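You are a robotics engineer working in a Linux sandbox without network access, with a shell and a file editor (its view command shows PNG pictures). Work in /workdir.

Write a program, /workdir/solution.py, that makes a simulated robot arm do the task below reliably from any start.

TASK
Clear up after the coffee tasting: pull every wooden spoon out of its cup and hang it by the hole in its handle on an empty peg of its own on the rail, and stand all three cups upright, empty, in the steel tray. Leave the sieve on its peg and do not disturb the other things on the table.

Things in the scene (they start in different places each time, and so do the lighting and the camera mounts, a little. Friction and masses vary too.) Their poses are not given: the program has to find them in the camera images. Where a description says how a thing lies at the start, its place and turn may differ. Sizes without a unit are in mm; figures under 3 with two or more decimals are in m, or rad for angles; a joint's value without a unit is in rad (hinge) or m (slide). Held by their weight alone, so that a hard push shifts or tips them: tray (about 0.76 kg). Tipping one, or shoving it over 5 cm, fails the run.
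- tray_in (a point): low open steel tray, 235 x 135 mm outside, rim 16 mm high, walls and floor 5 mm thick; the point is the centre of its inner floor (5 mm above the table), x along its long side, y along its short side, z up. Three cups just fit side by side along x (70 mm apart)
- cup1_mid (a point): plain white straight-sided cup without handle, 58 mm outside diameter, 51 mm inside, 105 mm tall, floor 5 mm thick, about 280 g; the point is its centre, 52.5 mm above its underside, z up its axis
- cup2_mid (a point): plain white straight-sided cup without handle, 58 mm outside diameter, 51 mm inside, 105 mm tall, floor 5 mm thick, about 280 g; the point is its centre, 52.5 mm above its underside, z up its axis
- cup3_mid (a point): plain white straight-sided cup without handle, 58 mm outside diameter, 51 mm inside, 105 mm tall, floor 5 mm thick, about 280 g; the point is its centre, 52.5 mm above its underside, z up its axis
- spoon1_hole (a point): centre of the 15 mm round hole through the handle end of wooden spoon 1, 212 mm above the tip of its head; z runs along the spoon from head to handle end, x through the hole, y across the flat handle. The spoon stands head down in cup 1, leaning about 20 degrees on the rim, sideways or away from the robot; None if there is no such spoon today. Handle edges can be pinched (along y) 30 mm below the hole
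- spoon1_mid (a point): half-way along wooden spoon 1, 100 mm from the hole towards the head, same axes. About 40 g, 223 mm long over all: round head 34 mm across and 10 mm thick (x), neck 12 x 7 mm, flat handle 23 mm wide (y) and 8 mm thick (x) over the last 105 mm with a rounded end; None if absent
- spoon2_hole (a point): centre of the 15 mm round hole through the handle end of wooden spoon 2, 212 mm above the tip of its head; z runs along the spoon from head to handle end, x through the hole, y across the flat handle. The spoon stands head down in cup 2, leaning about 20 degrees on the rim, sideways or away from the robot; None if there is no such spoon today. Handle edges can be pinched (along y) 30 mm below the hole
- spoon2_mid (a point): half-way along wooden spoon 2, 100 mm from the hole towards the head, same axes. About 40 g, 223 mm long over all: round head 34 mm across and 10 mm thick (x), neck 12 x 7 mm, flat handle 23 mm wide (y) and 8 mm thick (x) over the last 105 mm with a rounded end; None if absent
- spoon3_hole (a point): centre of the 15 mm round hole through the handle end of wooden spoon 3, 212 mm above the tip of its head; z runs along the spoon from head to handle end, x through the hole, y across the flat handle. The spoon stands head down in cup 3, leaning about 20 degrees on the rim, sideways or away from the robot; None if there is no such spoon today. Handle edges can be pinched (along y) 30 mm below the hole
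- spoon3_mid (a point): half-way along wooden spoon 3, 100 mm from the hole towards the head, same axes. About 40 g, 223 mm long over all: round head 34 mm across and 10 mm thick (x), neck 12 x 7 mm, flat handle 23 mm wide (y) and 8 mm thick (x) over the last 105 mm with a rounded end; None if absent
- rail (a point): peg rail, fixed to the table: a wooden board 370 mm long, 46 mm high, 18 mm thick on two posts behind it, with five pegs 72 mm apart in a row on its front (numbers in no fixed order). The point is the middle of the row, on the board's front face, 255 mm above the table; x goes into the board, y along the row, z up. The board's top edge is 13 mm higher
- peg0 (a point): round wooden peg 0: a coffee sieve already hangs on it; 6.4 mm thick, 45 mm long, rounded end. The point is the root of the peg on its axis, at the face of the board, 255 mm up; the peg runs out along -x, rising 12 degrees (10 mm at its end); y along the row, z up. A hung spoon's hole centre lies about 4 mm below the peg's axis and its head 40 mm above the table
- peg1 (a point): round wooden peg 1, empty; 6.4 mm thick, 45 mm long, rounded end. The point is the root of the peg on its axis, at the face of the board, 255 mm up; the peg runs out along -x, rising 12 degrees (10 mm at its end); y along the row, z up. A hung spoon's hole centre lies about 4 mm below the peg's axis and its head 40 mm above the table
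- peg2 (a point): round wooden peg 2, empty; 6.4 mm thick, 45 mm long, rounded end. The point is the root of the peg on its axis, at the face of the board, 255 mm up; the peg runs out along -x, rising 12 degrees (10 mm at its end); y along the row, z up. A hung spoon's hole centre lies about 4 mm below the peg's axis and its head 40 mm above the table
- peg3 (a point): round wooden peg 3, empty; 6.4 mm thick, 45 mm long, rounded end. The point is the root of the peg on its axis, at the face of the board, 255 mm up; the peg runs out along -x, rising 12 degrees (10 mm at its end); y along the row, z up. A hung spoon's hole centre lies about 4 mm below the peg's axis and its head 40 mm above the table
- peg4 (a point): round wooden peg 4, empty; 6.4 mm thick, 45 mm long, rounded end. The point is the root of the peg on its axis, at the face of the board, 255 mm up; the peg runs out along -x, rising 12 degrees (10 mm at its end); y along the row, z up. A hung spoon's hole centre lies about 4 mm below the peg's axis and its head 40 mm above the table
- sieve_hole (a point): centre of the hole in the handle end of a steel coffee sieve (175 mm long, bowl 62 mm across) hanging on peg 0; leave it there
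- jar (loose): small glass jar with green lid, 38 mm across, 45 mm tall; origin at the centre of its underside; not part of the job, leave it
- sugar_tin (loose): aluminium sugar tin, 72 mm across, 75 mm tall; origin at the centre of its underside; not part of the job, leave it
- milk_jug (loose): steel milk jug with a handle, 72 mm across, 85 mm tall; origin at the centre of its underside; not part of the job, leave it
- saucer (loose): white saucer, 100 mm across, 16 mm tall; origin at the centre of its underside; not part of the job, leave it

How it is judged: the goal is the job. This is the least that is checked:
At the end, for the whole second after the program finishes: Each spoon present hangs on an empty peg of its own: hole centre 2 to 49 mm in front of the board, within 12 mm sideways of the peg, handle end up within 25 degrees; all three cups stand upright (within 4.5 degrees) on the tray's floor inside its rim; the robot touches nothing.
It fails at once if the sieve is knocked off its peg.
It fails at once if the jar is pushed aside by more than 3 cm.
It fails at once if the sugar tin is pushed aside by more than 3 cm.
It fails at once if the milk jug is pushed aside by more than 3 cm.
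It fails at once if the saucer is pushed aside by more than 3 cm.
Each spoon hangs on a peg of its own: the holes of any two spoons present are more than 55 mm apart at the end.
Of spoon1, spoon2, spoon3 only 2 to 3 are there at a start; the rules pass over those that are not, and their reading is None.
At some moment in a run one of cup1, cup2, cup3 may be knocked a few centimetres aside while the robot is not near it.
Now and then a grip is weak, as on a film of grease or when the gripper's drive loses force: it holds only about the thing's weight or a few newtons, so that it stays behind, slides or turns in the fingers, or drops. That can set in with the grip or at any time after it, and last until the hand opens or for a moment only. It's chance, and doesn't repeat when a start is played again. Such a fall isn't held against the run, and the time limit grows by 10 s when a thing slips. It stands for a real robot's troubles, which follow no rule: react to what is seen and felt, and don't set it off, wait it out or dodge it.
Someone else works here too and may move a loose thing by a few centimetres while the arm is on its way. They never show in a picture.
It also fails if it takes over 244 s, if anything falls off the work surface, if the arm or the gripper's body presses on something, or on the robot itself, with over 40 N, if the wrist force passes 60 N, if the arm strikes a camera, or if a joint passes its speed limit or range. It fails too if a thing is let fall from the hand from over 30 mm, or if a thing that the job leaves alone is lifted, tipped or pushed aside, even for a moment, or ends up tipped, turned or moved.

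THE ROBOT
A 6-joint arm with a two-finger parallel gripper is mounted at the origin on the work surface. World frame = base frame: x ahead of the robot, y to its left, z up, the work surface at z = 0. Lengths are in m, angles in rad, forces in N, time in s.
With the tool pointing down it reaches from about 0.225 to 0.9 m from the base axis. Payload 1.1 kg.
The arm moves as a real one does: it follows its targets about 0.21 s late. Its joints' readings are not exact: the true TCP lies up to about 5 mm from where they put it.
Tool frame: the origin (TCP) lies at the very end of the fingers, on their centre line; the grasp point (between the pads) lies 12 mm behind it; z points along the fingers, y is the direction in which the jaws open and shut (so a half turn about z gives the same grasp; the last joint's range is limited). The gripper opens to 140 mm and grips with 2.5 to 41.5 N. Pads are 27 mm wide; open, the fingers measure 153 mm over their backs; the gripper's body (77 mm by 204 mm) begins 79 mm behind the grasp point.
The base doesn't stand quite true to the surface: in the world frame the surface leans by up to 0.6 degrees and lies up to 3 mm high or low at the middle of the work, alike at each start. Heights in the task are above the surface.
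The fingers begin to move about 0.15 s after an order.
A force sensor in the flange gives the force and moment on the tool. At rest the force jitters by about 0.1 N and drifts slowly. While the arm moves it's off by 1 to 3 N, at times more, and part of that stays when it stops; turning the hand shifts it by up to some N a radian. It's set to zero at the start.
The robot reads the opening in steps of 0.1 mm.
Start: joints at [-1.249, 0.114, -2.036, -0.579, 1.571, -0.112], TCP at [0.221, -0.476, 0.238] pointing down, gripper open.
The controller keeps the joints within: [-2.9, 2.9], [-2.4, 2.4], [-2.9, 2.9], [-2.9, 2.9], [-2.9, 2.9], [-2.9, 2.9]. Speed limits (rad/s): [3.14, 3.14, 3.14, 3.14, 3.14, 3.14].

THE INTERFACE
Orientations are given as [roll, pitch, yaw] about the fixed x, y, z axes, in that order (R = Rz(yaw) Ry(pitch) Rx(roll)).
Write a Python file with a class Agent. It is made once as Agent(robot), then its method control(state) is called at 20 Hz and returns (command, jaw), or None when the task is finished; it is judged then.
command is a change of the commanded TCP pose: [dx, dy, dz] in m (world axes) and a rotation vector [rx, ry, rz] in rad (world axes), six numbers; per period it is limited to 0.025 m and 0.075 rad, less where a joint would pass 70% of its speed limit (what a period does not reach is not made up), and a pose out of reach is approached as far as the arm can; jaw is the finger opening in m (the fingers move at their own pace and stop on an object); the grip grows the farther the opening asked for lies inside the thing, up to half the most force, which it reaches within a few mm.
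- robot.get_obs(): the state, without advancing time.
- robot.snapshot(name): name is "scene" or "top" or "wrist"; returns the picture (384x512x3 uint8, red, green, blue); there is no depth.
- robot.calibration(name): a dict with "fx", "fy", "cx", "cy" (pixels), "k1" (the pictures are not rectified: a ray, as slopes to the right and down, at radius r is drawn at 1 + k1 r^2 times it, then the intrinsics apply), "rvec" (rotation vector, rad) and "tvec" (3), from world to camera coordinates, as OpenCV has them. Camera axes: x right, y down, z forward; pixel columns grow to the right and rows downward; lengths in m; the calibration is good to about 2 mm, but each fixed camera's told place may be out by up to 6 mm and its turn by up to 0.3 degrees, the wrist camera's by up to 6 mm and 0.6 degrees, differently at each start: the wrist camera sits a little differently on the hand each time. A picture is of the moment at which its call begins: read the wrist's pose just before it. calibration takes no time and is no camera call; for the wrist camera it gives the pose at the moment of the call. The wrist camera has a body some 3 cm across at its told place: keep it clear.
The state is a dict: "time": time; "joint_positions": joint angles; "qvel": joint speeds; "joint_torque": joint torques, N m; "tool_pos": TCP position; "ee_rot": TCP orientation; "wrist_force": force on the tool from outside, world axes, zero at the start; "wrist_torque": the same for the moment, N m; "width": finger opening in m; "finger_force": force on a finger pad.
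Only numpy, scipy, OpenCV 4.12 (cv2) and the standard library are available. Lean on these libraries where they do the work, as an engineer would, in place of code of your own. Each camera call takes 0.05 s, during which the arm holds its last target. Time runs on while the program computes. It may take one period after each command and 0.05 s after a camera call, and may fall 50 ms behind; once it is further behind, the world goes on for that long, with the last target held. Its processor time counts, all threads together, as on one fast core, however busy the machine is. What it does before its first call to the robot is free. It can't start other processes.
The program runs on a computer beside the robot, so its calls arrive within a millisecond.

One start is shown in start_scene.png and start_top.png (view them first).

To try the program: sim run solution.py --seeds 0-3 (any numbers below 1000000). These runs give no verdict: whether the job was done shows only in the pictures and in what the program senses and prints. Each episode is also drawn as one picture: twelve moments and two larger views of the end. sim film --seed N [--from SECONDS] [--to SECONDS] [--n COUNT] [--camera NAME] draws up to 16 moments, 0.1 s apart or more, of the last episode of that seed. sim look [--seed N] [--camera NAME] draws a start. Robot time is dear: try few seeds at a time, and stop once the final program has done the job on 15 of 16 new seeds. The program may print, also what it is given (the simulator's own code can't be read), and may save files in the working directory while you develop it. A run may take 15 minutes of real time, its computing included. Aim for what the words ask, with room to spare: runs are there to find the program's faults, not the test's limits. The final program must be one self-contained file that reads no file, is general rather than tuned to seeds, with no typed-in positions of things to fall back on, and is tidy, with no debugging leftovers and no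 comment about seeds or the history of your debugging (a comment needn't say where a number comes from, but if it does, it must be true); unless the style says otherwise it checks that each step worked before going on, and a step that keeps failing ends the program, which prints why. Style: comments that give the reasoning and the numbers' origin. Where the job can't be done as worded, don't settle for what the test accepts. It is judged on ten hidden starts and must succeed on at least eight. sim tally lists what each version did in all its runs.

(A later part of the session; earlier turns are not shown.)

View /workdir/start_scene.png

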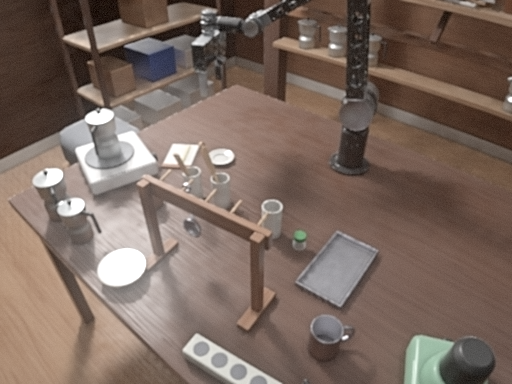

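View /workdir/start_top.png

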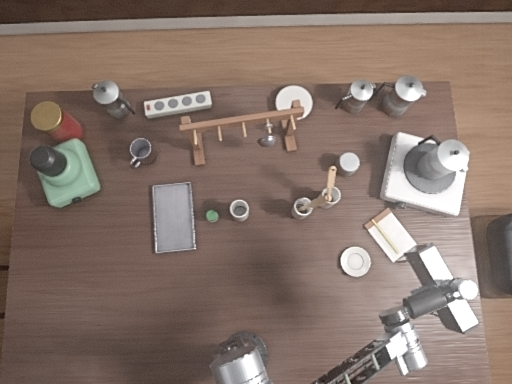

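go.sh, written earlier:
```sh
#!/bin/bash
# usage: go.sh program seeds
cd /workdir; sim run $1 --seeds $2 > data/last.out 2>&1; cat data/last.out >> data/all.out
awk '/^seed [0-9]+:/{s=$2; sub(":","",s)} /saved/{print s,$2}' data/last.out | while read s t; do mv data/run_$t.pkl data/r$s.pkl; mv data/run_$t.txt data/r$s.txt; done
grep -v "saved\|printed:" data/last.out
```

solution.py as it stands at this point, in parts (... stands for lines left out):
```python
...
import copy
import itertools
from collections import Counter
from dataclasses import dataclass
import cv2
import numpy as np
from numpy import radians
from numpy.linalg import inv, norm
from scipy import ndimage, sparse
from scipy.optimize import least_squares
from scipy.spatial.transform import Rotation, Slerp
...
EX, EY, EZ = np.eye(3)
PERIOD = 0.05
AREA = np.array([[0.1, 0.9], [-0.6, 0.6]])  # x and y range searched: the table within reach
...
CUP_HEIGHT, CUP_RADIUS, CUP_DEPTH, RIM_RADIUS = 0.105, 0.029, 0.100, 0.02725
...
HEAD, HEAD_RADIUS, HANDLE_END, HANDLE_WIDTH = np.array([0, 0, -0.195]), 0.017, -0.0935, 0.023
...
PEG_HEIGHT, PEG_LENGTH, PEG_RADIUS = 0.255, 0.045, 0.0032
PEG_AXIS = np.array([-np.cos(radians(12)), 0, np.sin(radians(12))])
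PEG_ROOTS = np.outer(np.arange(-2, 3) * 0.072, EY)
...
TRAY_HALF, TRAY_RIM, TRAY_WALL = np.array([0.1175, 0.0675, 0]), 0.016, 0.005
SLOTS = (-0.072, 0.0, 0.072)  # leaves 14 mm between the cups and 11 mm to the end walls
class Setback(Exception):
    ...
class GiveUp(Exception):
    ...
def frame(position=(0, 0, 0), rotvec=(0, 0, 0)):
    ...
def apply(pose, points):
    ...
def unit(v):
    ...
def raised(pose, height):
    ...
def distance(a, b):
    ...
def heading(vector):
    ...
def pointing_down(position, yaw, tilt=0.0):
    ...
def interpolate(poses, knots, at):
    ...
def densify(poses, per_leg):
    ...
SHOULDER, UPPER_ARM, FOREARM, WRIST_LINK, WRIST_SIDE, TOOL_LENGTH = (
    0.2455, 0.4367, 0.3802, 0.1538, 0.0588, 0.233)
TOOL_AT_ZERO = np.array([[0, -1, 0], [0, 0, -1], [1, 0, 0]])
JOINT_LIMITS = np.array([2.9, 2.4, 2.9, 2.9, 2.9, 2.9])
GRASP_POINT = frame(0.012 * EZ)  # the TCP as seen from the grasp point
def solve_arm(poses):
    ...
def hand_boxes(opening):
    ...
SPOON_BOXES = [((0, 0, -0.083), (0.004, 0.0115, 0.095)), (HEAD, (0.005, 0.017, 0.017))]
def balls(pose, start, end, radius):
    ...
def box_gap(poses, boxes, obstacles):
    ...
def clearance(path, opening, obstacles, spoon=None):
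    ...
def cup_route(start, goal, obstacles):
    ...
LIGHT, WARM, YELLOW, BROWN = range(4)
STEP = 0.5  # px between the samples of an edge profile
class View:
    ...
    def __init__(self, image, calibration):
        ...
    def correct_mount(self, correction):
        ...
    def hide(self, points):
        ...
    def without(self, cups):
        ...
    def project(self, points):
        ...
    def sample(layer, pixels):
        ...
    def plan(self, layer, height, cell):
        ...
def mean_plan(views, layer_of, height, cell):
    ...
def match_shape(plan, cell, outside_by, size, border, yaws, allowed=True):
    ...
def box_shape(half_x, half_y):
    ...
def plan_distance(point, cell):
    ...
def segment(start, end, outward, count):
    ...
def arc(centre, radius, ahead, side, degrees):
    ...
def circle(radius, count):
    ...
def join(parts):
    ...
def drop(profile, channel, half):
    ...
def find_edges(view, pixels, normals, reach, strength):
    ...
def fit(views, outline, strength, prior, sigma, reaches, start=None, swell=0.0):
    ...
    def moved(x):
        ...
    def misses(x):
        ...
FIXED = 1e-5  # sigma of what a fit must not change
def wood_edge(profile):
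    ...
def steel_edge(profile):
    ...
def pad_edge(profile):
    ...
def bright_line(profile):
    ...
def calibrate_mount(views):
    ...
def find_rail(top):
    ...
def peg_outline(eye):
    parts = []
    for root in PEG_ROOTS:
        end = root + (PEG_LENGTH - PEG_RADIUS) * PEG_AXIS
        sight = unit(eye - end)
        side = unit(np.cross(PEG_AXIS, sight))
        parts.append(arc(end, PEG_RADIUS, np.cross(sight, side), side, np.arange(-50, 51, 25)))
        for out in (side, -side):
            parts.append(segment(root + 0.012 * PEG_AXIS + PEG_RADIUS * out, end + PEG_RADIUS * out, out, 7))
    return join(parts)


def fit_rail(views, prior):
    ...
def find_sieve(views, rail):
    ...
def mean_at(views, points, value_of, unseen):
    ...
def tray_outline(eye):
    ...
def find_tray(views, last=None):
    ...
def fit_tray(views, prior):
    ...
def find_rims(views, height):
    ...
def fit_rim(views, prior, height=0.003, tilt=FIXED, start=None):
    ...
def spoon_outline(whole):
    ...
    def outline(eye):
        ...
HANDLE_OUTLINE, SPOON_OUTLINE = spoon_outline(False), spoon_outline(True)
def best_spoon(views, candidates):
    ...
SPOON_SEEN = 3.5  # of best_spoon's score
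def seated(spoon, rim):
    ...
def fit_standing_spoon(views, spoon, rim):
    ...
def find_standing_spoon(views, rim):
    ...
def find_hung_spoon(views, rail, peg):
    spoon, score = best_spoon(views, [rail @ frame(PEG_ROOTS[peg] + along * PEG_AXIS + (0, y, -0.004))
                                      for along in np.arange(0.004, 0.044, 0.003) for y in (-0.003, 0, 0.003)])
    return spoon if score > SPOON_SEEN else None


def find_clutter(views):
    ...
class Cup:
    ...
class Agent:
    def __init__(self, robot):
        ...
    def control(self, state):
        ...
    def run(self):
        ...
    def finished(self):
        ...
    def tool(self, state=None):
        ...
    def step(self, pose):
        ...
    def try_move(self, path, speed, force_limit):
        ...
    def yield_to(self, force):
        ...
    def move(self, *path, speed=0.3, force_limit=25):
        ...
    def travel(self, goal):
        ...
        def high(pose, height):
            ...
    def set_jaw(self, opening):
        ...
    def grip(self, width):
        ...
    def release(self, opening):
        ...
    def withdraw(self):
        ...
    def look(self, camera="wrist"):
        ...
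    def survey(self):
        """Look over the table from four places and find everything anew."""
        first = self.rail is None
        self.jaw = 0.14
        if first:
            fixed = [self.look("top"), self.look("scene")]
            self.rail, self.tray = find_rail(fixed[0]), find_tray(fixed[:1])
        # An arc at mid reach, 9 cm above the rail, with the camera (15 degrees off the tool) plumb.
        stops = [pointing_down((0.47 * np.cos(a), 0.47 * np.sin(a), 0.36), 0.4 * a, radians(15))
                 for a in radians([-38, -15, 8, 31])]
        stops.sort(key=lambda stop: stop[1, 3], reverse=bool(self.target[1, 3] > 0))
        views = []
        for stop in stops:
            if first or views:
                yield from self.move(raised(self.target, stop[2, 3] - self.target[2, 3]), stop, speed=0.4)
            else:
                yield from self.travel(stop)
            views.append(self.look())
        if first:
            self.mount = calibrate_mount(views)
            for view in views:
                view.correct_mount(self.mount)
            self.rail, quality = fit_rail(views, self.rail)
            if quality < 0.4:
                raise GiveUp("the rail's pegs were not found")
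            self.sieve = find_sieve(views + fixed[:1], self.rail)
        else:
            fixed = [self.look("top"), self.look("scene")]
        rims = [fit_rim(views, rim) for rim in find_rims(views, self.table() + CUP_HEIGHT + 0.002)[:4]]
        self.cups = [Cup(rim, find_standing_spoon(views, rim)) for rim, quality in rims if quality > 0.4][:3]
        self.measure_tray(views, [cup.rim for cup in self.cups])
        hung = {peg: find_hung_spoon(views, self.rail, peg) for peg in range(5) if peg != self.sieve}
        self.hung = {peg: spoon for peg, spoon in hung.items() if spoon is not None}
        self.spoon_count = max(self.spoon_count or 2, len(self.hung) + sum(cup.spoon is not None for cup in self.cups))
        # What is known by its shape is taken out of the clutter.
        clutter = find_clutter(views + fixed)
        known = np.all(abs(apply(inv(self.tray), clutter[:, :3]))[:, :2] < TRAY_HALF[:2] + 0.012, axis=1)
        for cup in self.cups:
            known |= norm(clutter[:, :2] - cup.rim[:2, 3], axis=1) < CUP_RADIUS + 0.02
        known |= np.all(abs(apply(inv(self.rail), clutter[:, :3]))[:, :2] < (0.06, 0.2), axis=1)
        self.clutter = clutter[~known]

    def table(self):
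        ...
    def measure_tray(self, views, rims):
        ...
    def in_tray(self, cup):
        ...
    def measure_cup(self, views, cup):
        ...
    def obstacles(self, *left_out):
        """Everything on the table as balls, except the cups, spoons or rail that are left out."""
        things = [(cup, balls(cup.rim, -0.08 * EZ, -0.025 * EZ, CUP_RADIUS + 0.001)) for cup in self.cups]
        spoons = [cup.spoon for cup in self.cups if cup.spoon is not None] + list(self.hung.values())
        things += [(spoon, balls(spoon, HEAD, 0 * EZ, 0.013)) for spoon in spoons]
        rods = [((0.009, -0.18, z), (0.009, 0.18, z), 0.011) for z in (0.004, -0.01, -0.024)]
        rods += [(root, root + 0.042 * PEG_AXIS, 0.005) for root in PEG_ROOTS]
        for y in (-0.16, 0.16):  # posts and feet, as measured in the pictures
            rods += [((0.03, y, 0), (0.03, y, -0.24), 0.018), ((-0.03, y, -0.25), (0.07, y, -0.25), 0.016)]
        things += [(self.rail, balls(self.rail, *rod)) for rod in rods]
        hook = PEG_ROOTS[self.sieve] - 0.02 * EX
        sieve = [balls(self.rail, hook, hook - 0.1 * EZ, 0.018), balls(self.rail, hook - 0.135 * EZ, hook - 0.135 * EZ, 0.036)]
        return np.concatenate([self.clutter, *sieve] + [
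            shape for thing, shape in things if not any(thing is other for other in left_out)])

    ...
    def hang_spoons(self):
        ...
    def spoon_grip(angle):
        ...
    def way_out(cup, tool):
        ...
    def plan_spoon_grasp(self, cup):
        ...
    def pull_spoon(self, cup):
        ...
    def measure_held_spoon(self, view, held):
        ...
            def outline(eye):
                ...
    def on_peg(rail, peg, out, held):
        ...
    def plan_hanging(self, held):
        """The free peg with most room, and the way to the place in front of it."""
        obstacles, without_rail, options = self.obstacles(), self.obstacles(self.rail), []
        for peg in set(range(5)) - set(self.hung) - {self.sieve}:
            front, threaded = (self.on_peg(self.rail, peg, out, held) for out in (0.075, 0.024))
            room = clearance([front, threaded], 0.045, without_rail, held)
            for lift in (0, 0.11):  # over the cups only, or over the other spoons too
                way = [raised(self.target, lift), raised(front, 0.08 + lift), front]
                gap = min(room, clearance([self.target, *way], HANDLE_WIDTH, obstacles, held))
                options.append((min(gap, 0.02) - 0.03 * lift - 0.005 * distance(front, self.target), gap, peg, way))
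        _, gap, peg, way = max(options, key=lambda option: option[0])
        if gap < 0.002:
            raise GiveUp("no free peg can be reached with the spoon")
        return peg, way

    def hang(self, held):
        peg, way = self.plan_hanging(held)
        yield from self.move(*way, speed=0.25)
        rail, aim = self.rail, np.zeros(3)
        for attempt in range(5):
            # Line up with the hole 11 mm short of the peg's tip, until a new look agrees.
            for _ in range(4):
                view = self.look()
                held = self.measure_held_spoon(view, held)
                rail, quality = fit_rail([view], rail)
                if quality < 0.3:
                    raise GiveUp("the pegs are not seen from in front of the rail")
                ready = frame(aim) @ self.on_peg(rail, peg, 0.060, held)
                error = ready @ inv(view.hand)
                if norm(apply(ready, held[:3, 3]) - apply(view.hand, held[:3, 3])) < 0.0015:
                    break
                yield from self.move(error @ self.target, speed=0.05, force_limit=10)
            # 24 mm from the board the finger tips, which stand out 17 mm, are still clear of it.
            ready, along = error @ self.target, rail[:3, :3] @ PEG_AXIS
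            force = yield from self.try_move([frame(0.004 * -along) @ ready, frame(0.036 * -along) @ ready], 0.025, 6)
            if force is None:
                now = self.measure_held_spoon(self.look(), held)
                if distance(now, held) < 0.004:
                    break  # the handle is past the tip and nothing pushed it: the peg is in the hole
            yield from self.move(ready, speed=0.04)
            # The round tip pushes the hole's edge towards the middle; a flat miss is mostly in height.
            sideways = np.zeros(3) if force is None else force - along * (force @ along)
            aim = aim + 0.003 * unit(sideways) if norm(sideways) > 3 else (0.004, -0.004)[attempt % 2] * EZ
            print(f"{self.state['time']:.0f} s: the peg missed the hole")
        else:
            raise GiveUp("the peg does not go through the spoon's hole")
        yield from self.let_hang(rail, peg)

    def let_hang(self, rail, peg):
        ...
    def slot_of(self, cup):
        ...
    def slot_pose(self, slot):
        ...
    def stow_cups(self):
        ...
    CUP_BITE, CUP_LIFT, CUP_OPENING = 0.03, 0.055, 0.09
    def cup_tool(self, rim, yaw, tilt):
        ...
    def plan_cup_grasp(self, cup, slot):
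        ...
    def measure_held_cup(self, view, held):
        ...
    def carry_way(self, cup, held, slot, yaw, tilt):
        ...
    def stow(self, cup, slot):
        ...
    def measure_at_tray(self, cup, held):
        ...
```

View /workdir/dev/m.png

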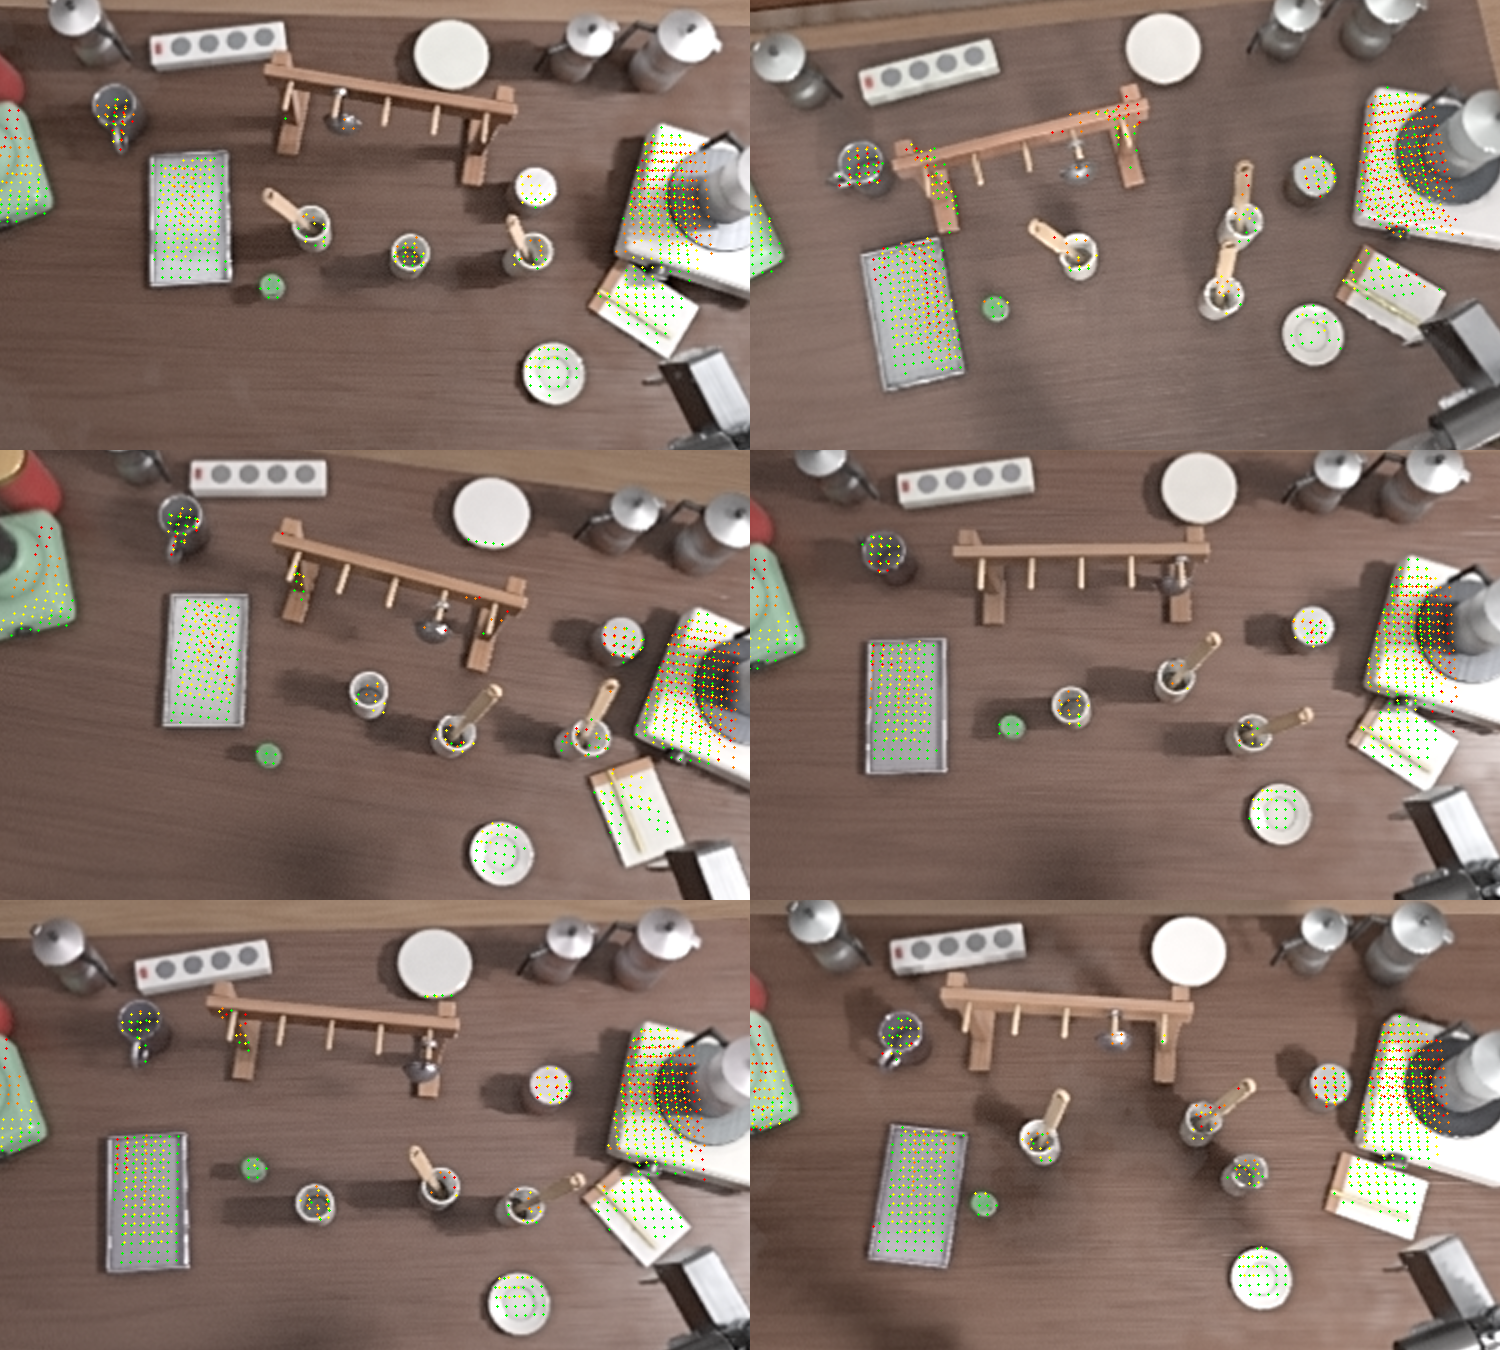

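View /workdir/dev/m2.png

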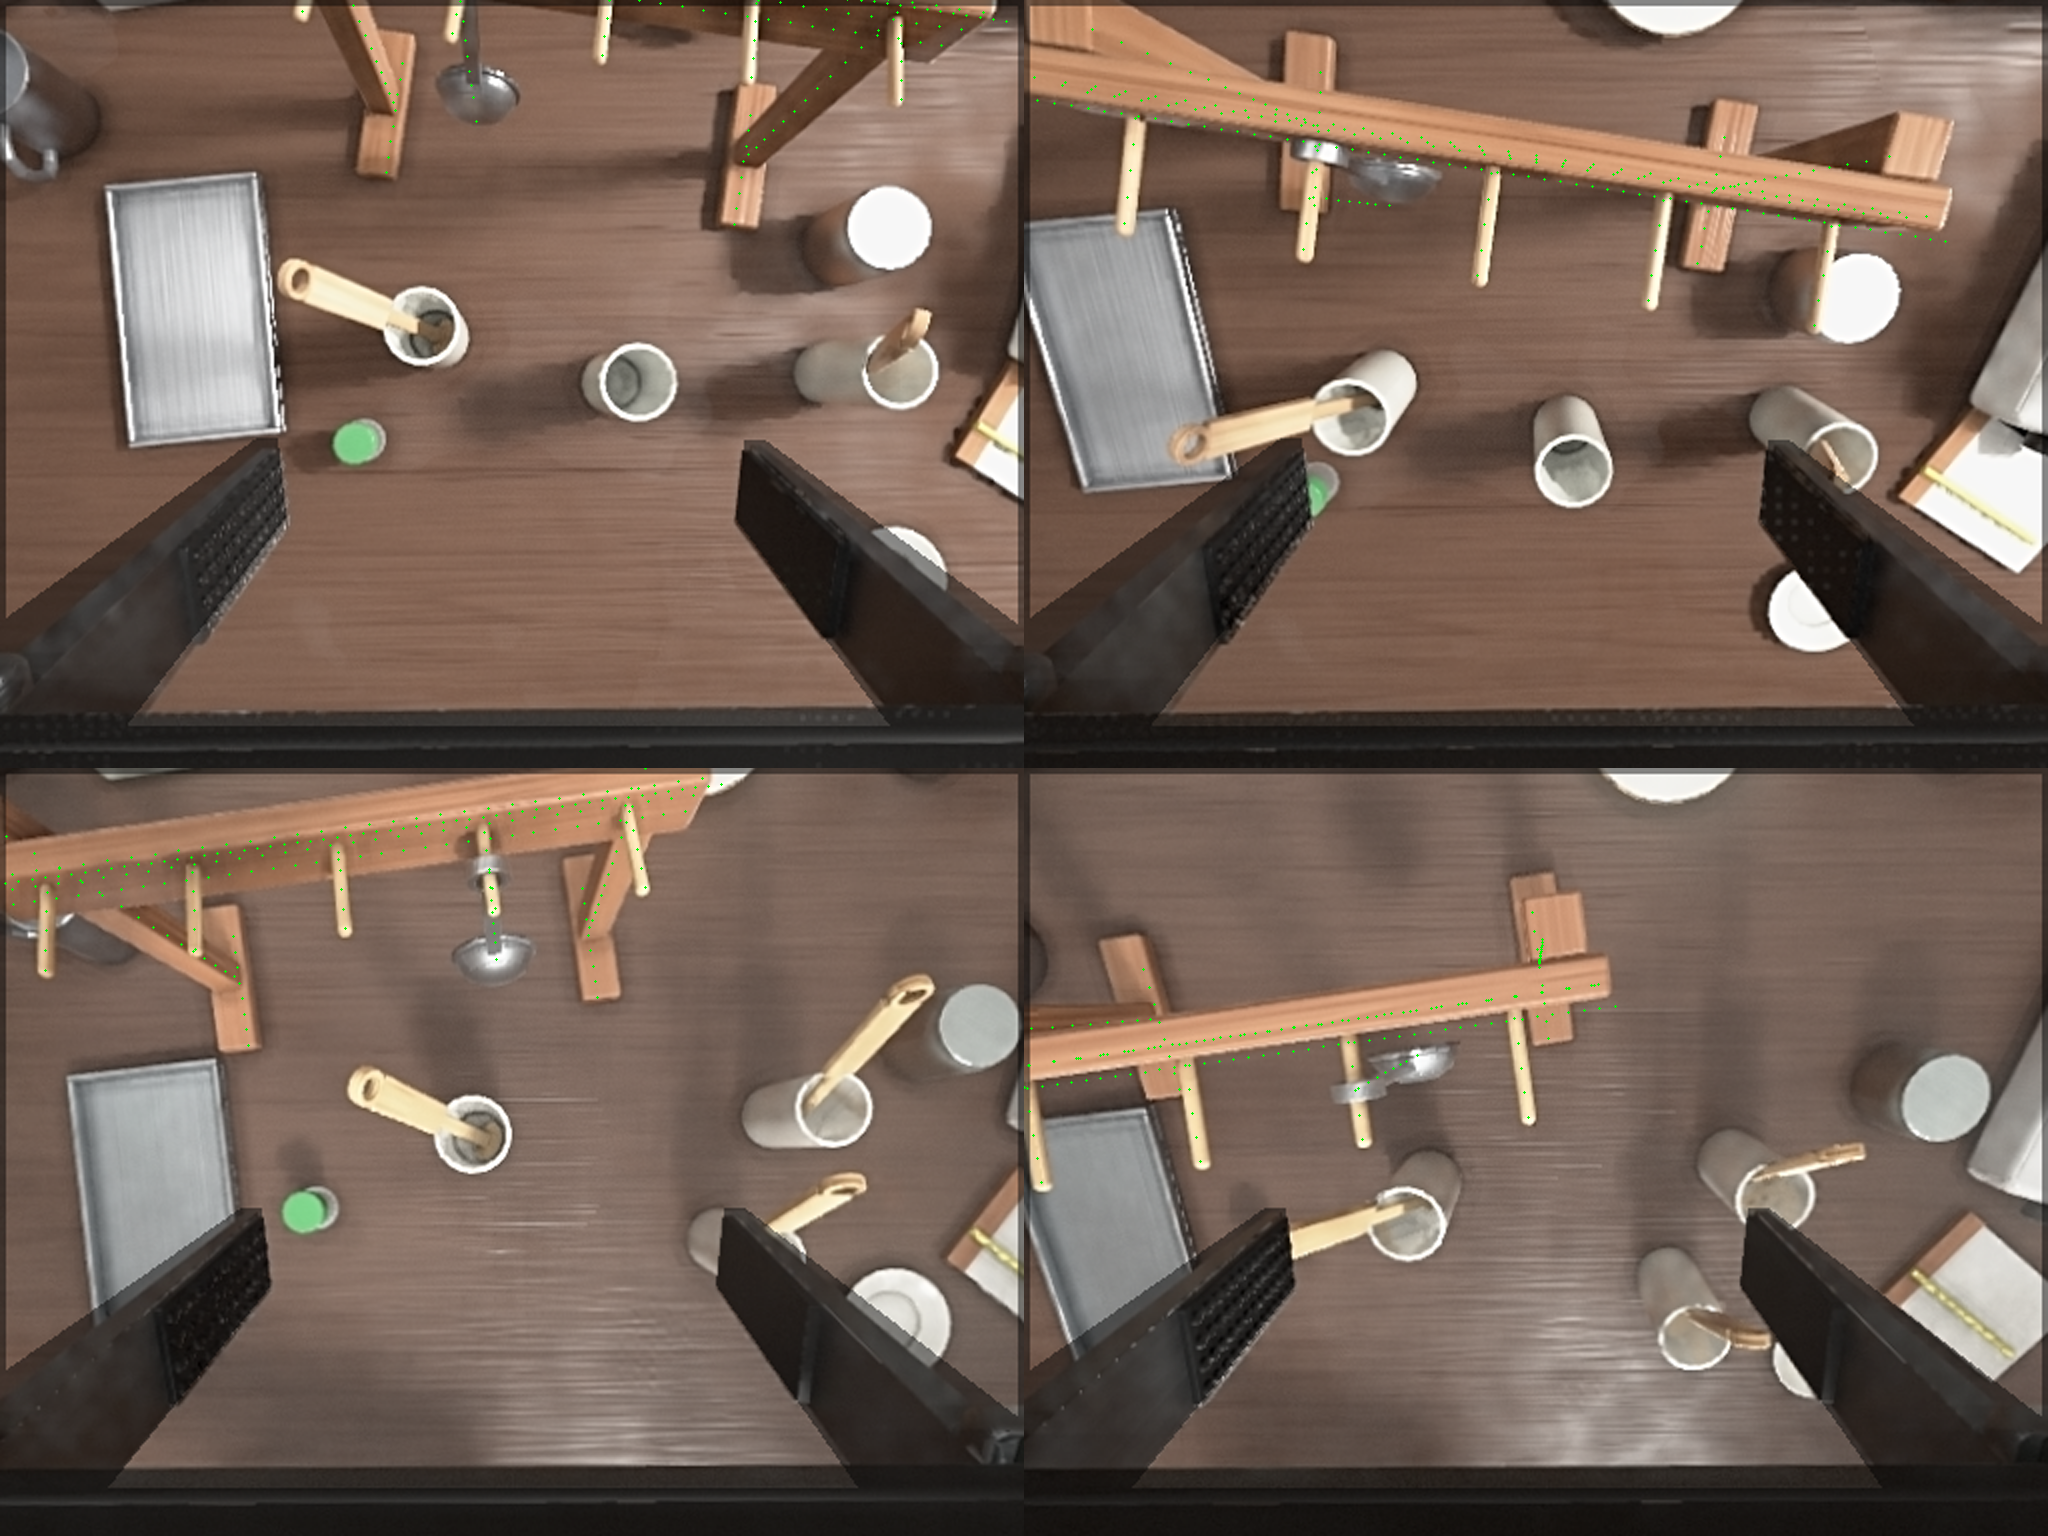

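```bash
cd /workdir; python3 - <<'E'
s=open('solution.py').read()
def rep(a,b):
    global s
    assert s.count(a)==1,(a,s.count(a)); s=s.replace(a,b)
rep("end = root + (PEG_LENGTH - PEG_RADIUS) * PEG_AXIS","end = root + PEG_LENGTH * PEG_AXIS  # the round tip comes on top of that")
rep("root + 0.012 * PEG_AXIS + PEG","root + 0.014 * PEG_AXIS + PEG")
rep("(root, root + 0.042 * PEG_AXIS, 0.005)","(root, root + PEG_LENGTH * PEG_AXIS, 0.004)")
rep("for y in (-0.16, 0.16):","for y in (-0.165, 0.165):")
rep("((-0.03, y, -0.25), (0.07, y, -0.25), 0.016)","((-0.045, y, -0.254), (0.07, y, -0.254), 0.016)")
rep("for out in (0.075, 0.024))","for out in (0.078, 0.024))")
rep("self.on_peg(rail, peg, 0.060, held)","self.on_peg(rail, peg, 0.063, held)")
rep("[frame(0.004 * -along) @ ready, frame(0.036 * -along) @ ready]","[frame(0.039 * -along) @ ready]")
rep('''PEG_AXIS + (0, y, -0.004))
                                      for along in np.arange(0.004, 0.044, 0.003) for y in (-0.003, 0, 0.003)])
    return spoon if score > SPOON_SEEN else None''','''PEG_AXIS - 0.004 * EZ)
                                      for along in np.arange(0.004, 0.046, 0.003)])
    return spoon if score > SPOON_SEEN else None''')
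rep('''with the camera (15 degrees off the tool) plumb.
        stops = [pointing_down((0.47 * np.cos(a), 0.47 * np.sin(a), 0.36), 0.4 * a, radians(15))''','''with the camera looking down and a little ahead.
        stops = [pointing_down((0.49 * np.cos(a), 0.49 * np.sin(a), 0.36), 0.4 * a, radians(22))''')
open('solution.py','w').write(s)
E
time dev/go.sh dev/recp.py 0-3
```

```text
seed 0: ran (14.97 s, 1.62 s of it while the program computed)
  peaks (forces smoothed over 0.04 s; joint_speed as a share of its limit): {'wrist_N': 2.06, 'joint_speed': 0.54}
    6.2 #5 survey: sieve 3 hung [] cups [([481, -127, 103], None), ([489, -322, 101], 68), ([524, 34, 104], 72)] clutter 840 in tray []
    Traceback (most recent call last):
      File "/workdir/dev/rec.py", line 28, in control
        try: r=super().control(st)
               ~~~~~~~~~~~~~~~^^^^
      File "/workdir/solution.py", line 603, in control
        return next(self.job, None)
      File "/workdir/solution.py", line 612, in run
        yield from self.hang_spoons()
      File "/workdir/solution.py", line 813, in hang_spoons
        held = yield from self.pull_spoon(cup)
               ^^^^^^^^^^^^^^^^^^^^^^^^^^^^^^^
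      File "/workdir/solution.py", line 883, in pull_spoon
        return self.measure_held_spoon(self.look(), held)
               ~~~~~~~~~~~~~~~~~~~~~~~^^^^^^^^^^^^^^^^^^^
      File "/workdir/dev/rec.py", line 39, in measure_held_spoon
        r=super().measure_held_spoon(v,h); s.say('held spoon',fmt(h),'->',fmt(r)); return r
      File "/workdir/solution.py", line 898, in measure_held_spoon
        quality, pose = options[options[1][0] > options[0][0] + 0.1]
                        ~~~~~~~^^^^^^^^^^^^^^^^^^^^^^^^^^^^^^^^^^^^^
    TypeError: list indices must be integers or slices, not numpy.bool
    
seed 1: ran (15.37 s, 1.62 s of it while the program computed)
  peaks (forces smoothed over 0.04 s; joint_speed as a share of its limit): {'wrist_N': 2.06, 'joint_speed': 0.45}
    6.2 #5 survey: sieve 1 hung [] cups [([493, -10, 104], 64), ([397, -228, 103], -1), ([511, -278, 103], 8)] clutter 878 in tray []
    Traceback (most recent call last):
      File "/workdir/dev/rec.py", line 28, in control
        try: r=super().control(st)
               ~~~~~~~~~~~~~~~^^^^
      File "/workdir/solution.py", line 603, in control
        return next(self.job, None)
      File "/workdir/solution.py", line 612, in run
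        yield from self.hang_spoons()
      File "/workdir/solution.py", line 813, in hang_spoons
        held = yield from self.pull_spoon(cup)
               ^^^^^^^^^^^^^^^^^^^^^^^^^^^^^^^
      File "/workdir/solution.py", line 883, in pull_spoon
        return self.measure_held_spoon(self.look(), held)
               ~~~~~~~~~~~~~~~~~~~~~~~^^^^^^^^^^^^^^^^^^^
      File "/workdir/dev/rec.py", line 39, in measure_held_spoon
        r=super().measure_held_spoon(v,h); s.say('held spoon',fmt(h),'->',fmt(r)); return r
      File "/workdir/solution.py", line 898, in measure_held_spoon
        quality, pose = options[options[1][0] > options[0][0] + 0.1]
                        ~~~~~~~^^^^^^^^^^^^^^^^^^^^^^^^^^^^^^^^^^^^^
    TypeError: list indices must be integers or slices, not numpy.bool
    
seed 2: ran (15.05 s, 1.6 s of it while the program computed)
  peaks (forces smoothed over 0.04 s; joint_speed as a share of its limit): {'wrist_N': 2.06, 'joint_speed': 0.36}
    6.2 #5 survey: sieve 1 hung [] cups [([473, -388, 101], 11), ([496, -36, 103], None), ([449, -181, 103], -33)] clutter 862 in tray []
    Traceback (most recent call last):
      File "/workdir/dev/rec.py", line 28, in control
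        try: r=super().control(st)
               ~~~~~~~~~~~~~~~^^^^
      File "/workdir/solution.py", line 603, in control
        return next(self.job, None)
      File "/workdir/solution.py", line 612, in run
        yield from self.hang_spoons()
      File "/workdir/solution.py", line 813, in hang_spoons
        held = yield from self.pull_spoon(cup)
               ^^^^^^^^^^^^^^^^^^^^^^^^^^^^^^^
      File "/workdir/solution.py", line 883, in pull_spoon
        return self.measure_held_spoon(self.look(), held)
               ~~~~~~~~~~~~~~~~~~~~~~~^^^^^^^^^^^^^^^^^^^
      File "/workdir/dev/rec.py", line 39, in measure_held_spoon
        r=super().measure_held_spoon(v,h); s.say('held spoon',fmt(h),'->',fmt(r)); return r
      File "/workdir/solution.py", line 898, in measure_held_spoon
        quality, pose = options[options[1][0] > options[0][0] + 0.1]
                        ~~~~~~~^^^^^^^^^^^^^^^^^^^^^^^^^^^^^^^^^^^^^
    TypeError: list indices must be integers or slices, not numpy.bool
    
seed 3: ran (14.92 s, 1.68 s of it while the program computed)
  peaks (forces smoothed over 0.04 s; joint_speed as a share of its limit): {'wrist_N': 2.06, 'joint_speed': 0.28}
    6.1 #5 survey: sieve 0 hung [] cups [([412, -276, 102], -71), ([501, -154, 102], -50), ([453, 14, 104], None)] clutter 799 in tray []
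    Traceback (most recent call last):
      File "/workdir/dev/rec.py", line 28, in control
        try: r=super().control(st)
               ~~~~~~~~~~~~~~~^^^^
      File "/workdir/solution.py", line 603, in control
        return next(self.job, None)
      File "/workdir/solution.py", line 612, in run
        yield from self.hang_spoons()
      File "/workdir/solution.py", line 813, in hang_spoons
        held = yield from self.pull_spoon(cup)
               ^^^^^^^^^^^^^^^^^^^^^^^^^^^^^^^
      File "/workdir/solution.py", line 883, in pull_spoon
        return self.measure_held_spoon(self.look(), held)
               ~~~~~~~~~~~~~~~~~~~~~~~^^^^^^^^^^^^^^^^^^^
      File "/workdir/dev/rec.py", line 39, in measure_held_spoon
        r=super().measure_held_spoon(v,h); s.say('held spoon',fmt(h),'->',fmt(r)); return r
      File "/workdir/solution.py", line 898, in measure_held_spoon
        quality, pose = options[options[1][0] > options[0][0] + 0.1]
                        ~~~~~~~^^^^^^^^^^^^^^^^^^^^^^^^^^^^^^^^^^^^^
    TypeError: list indices must be integers or slices, not numpy.bool
    
seed 0 drawn, picture: /workdir/pics/film_20_0.png
seed 1 drawn, picture: /workdir/pics/film_20_1.png
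seed 2 drawn, picture: /workdir/pics/film_20_2.png
seed 3 drawn, picture: /workdir/pics/film_20_3.png
4 run

real	0m30.806s
user	0m0.069s
sys	0m0.013s
```

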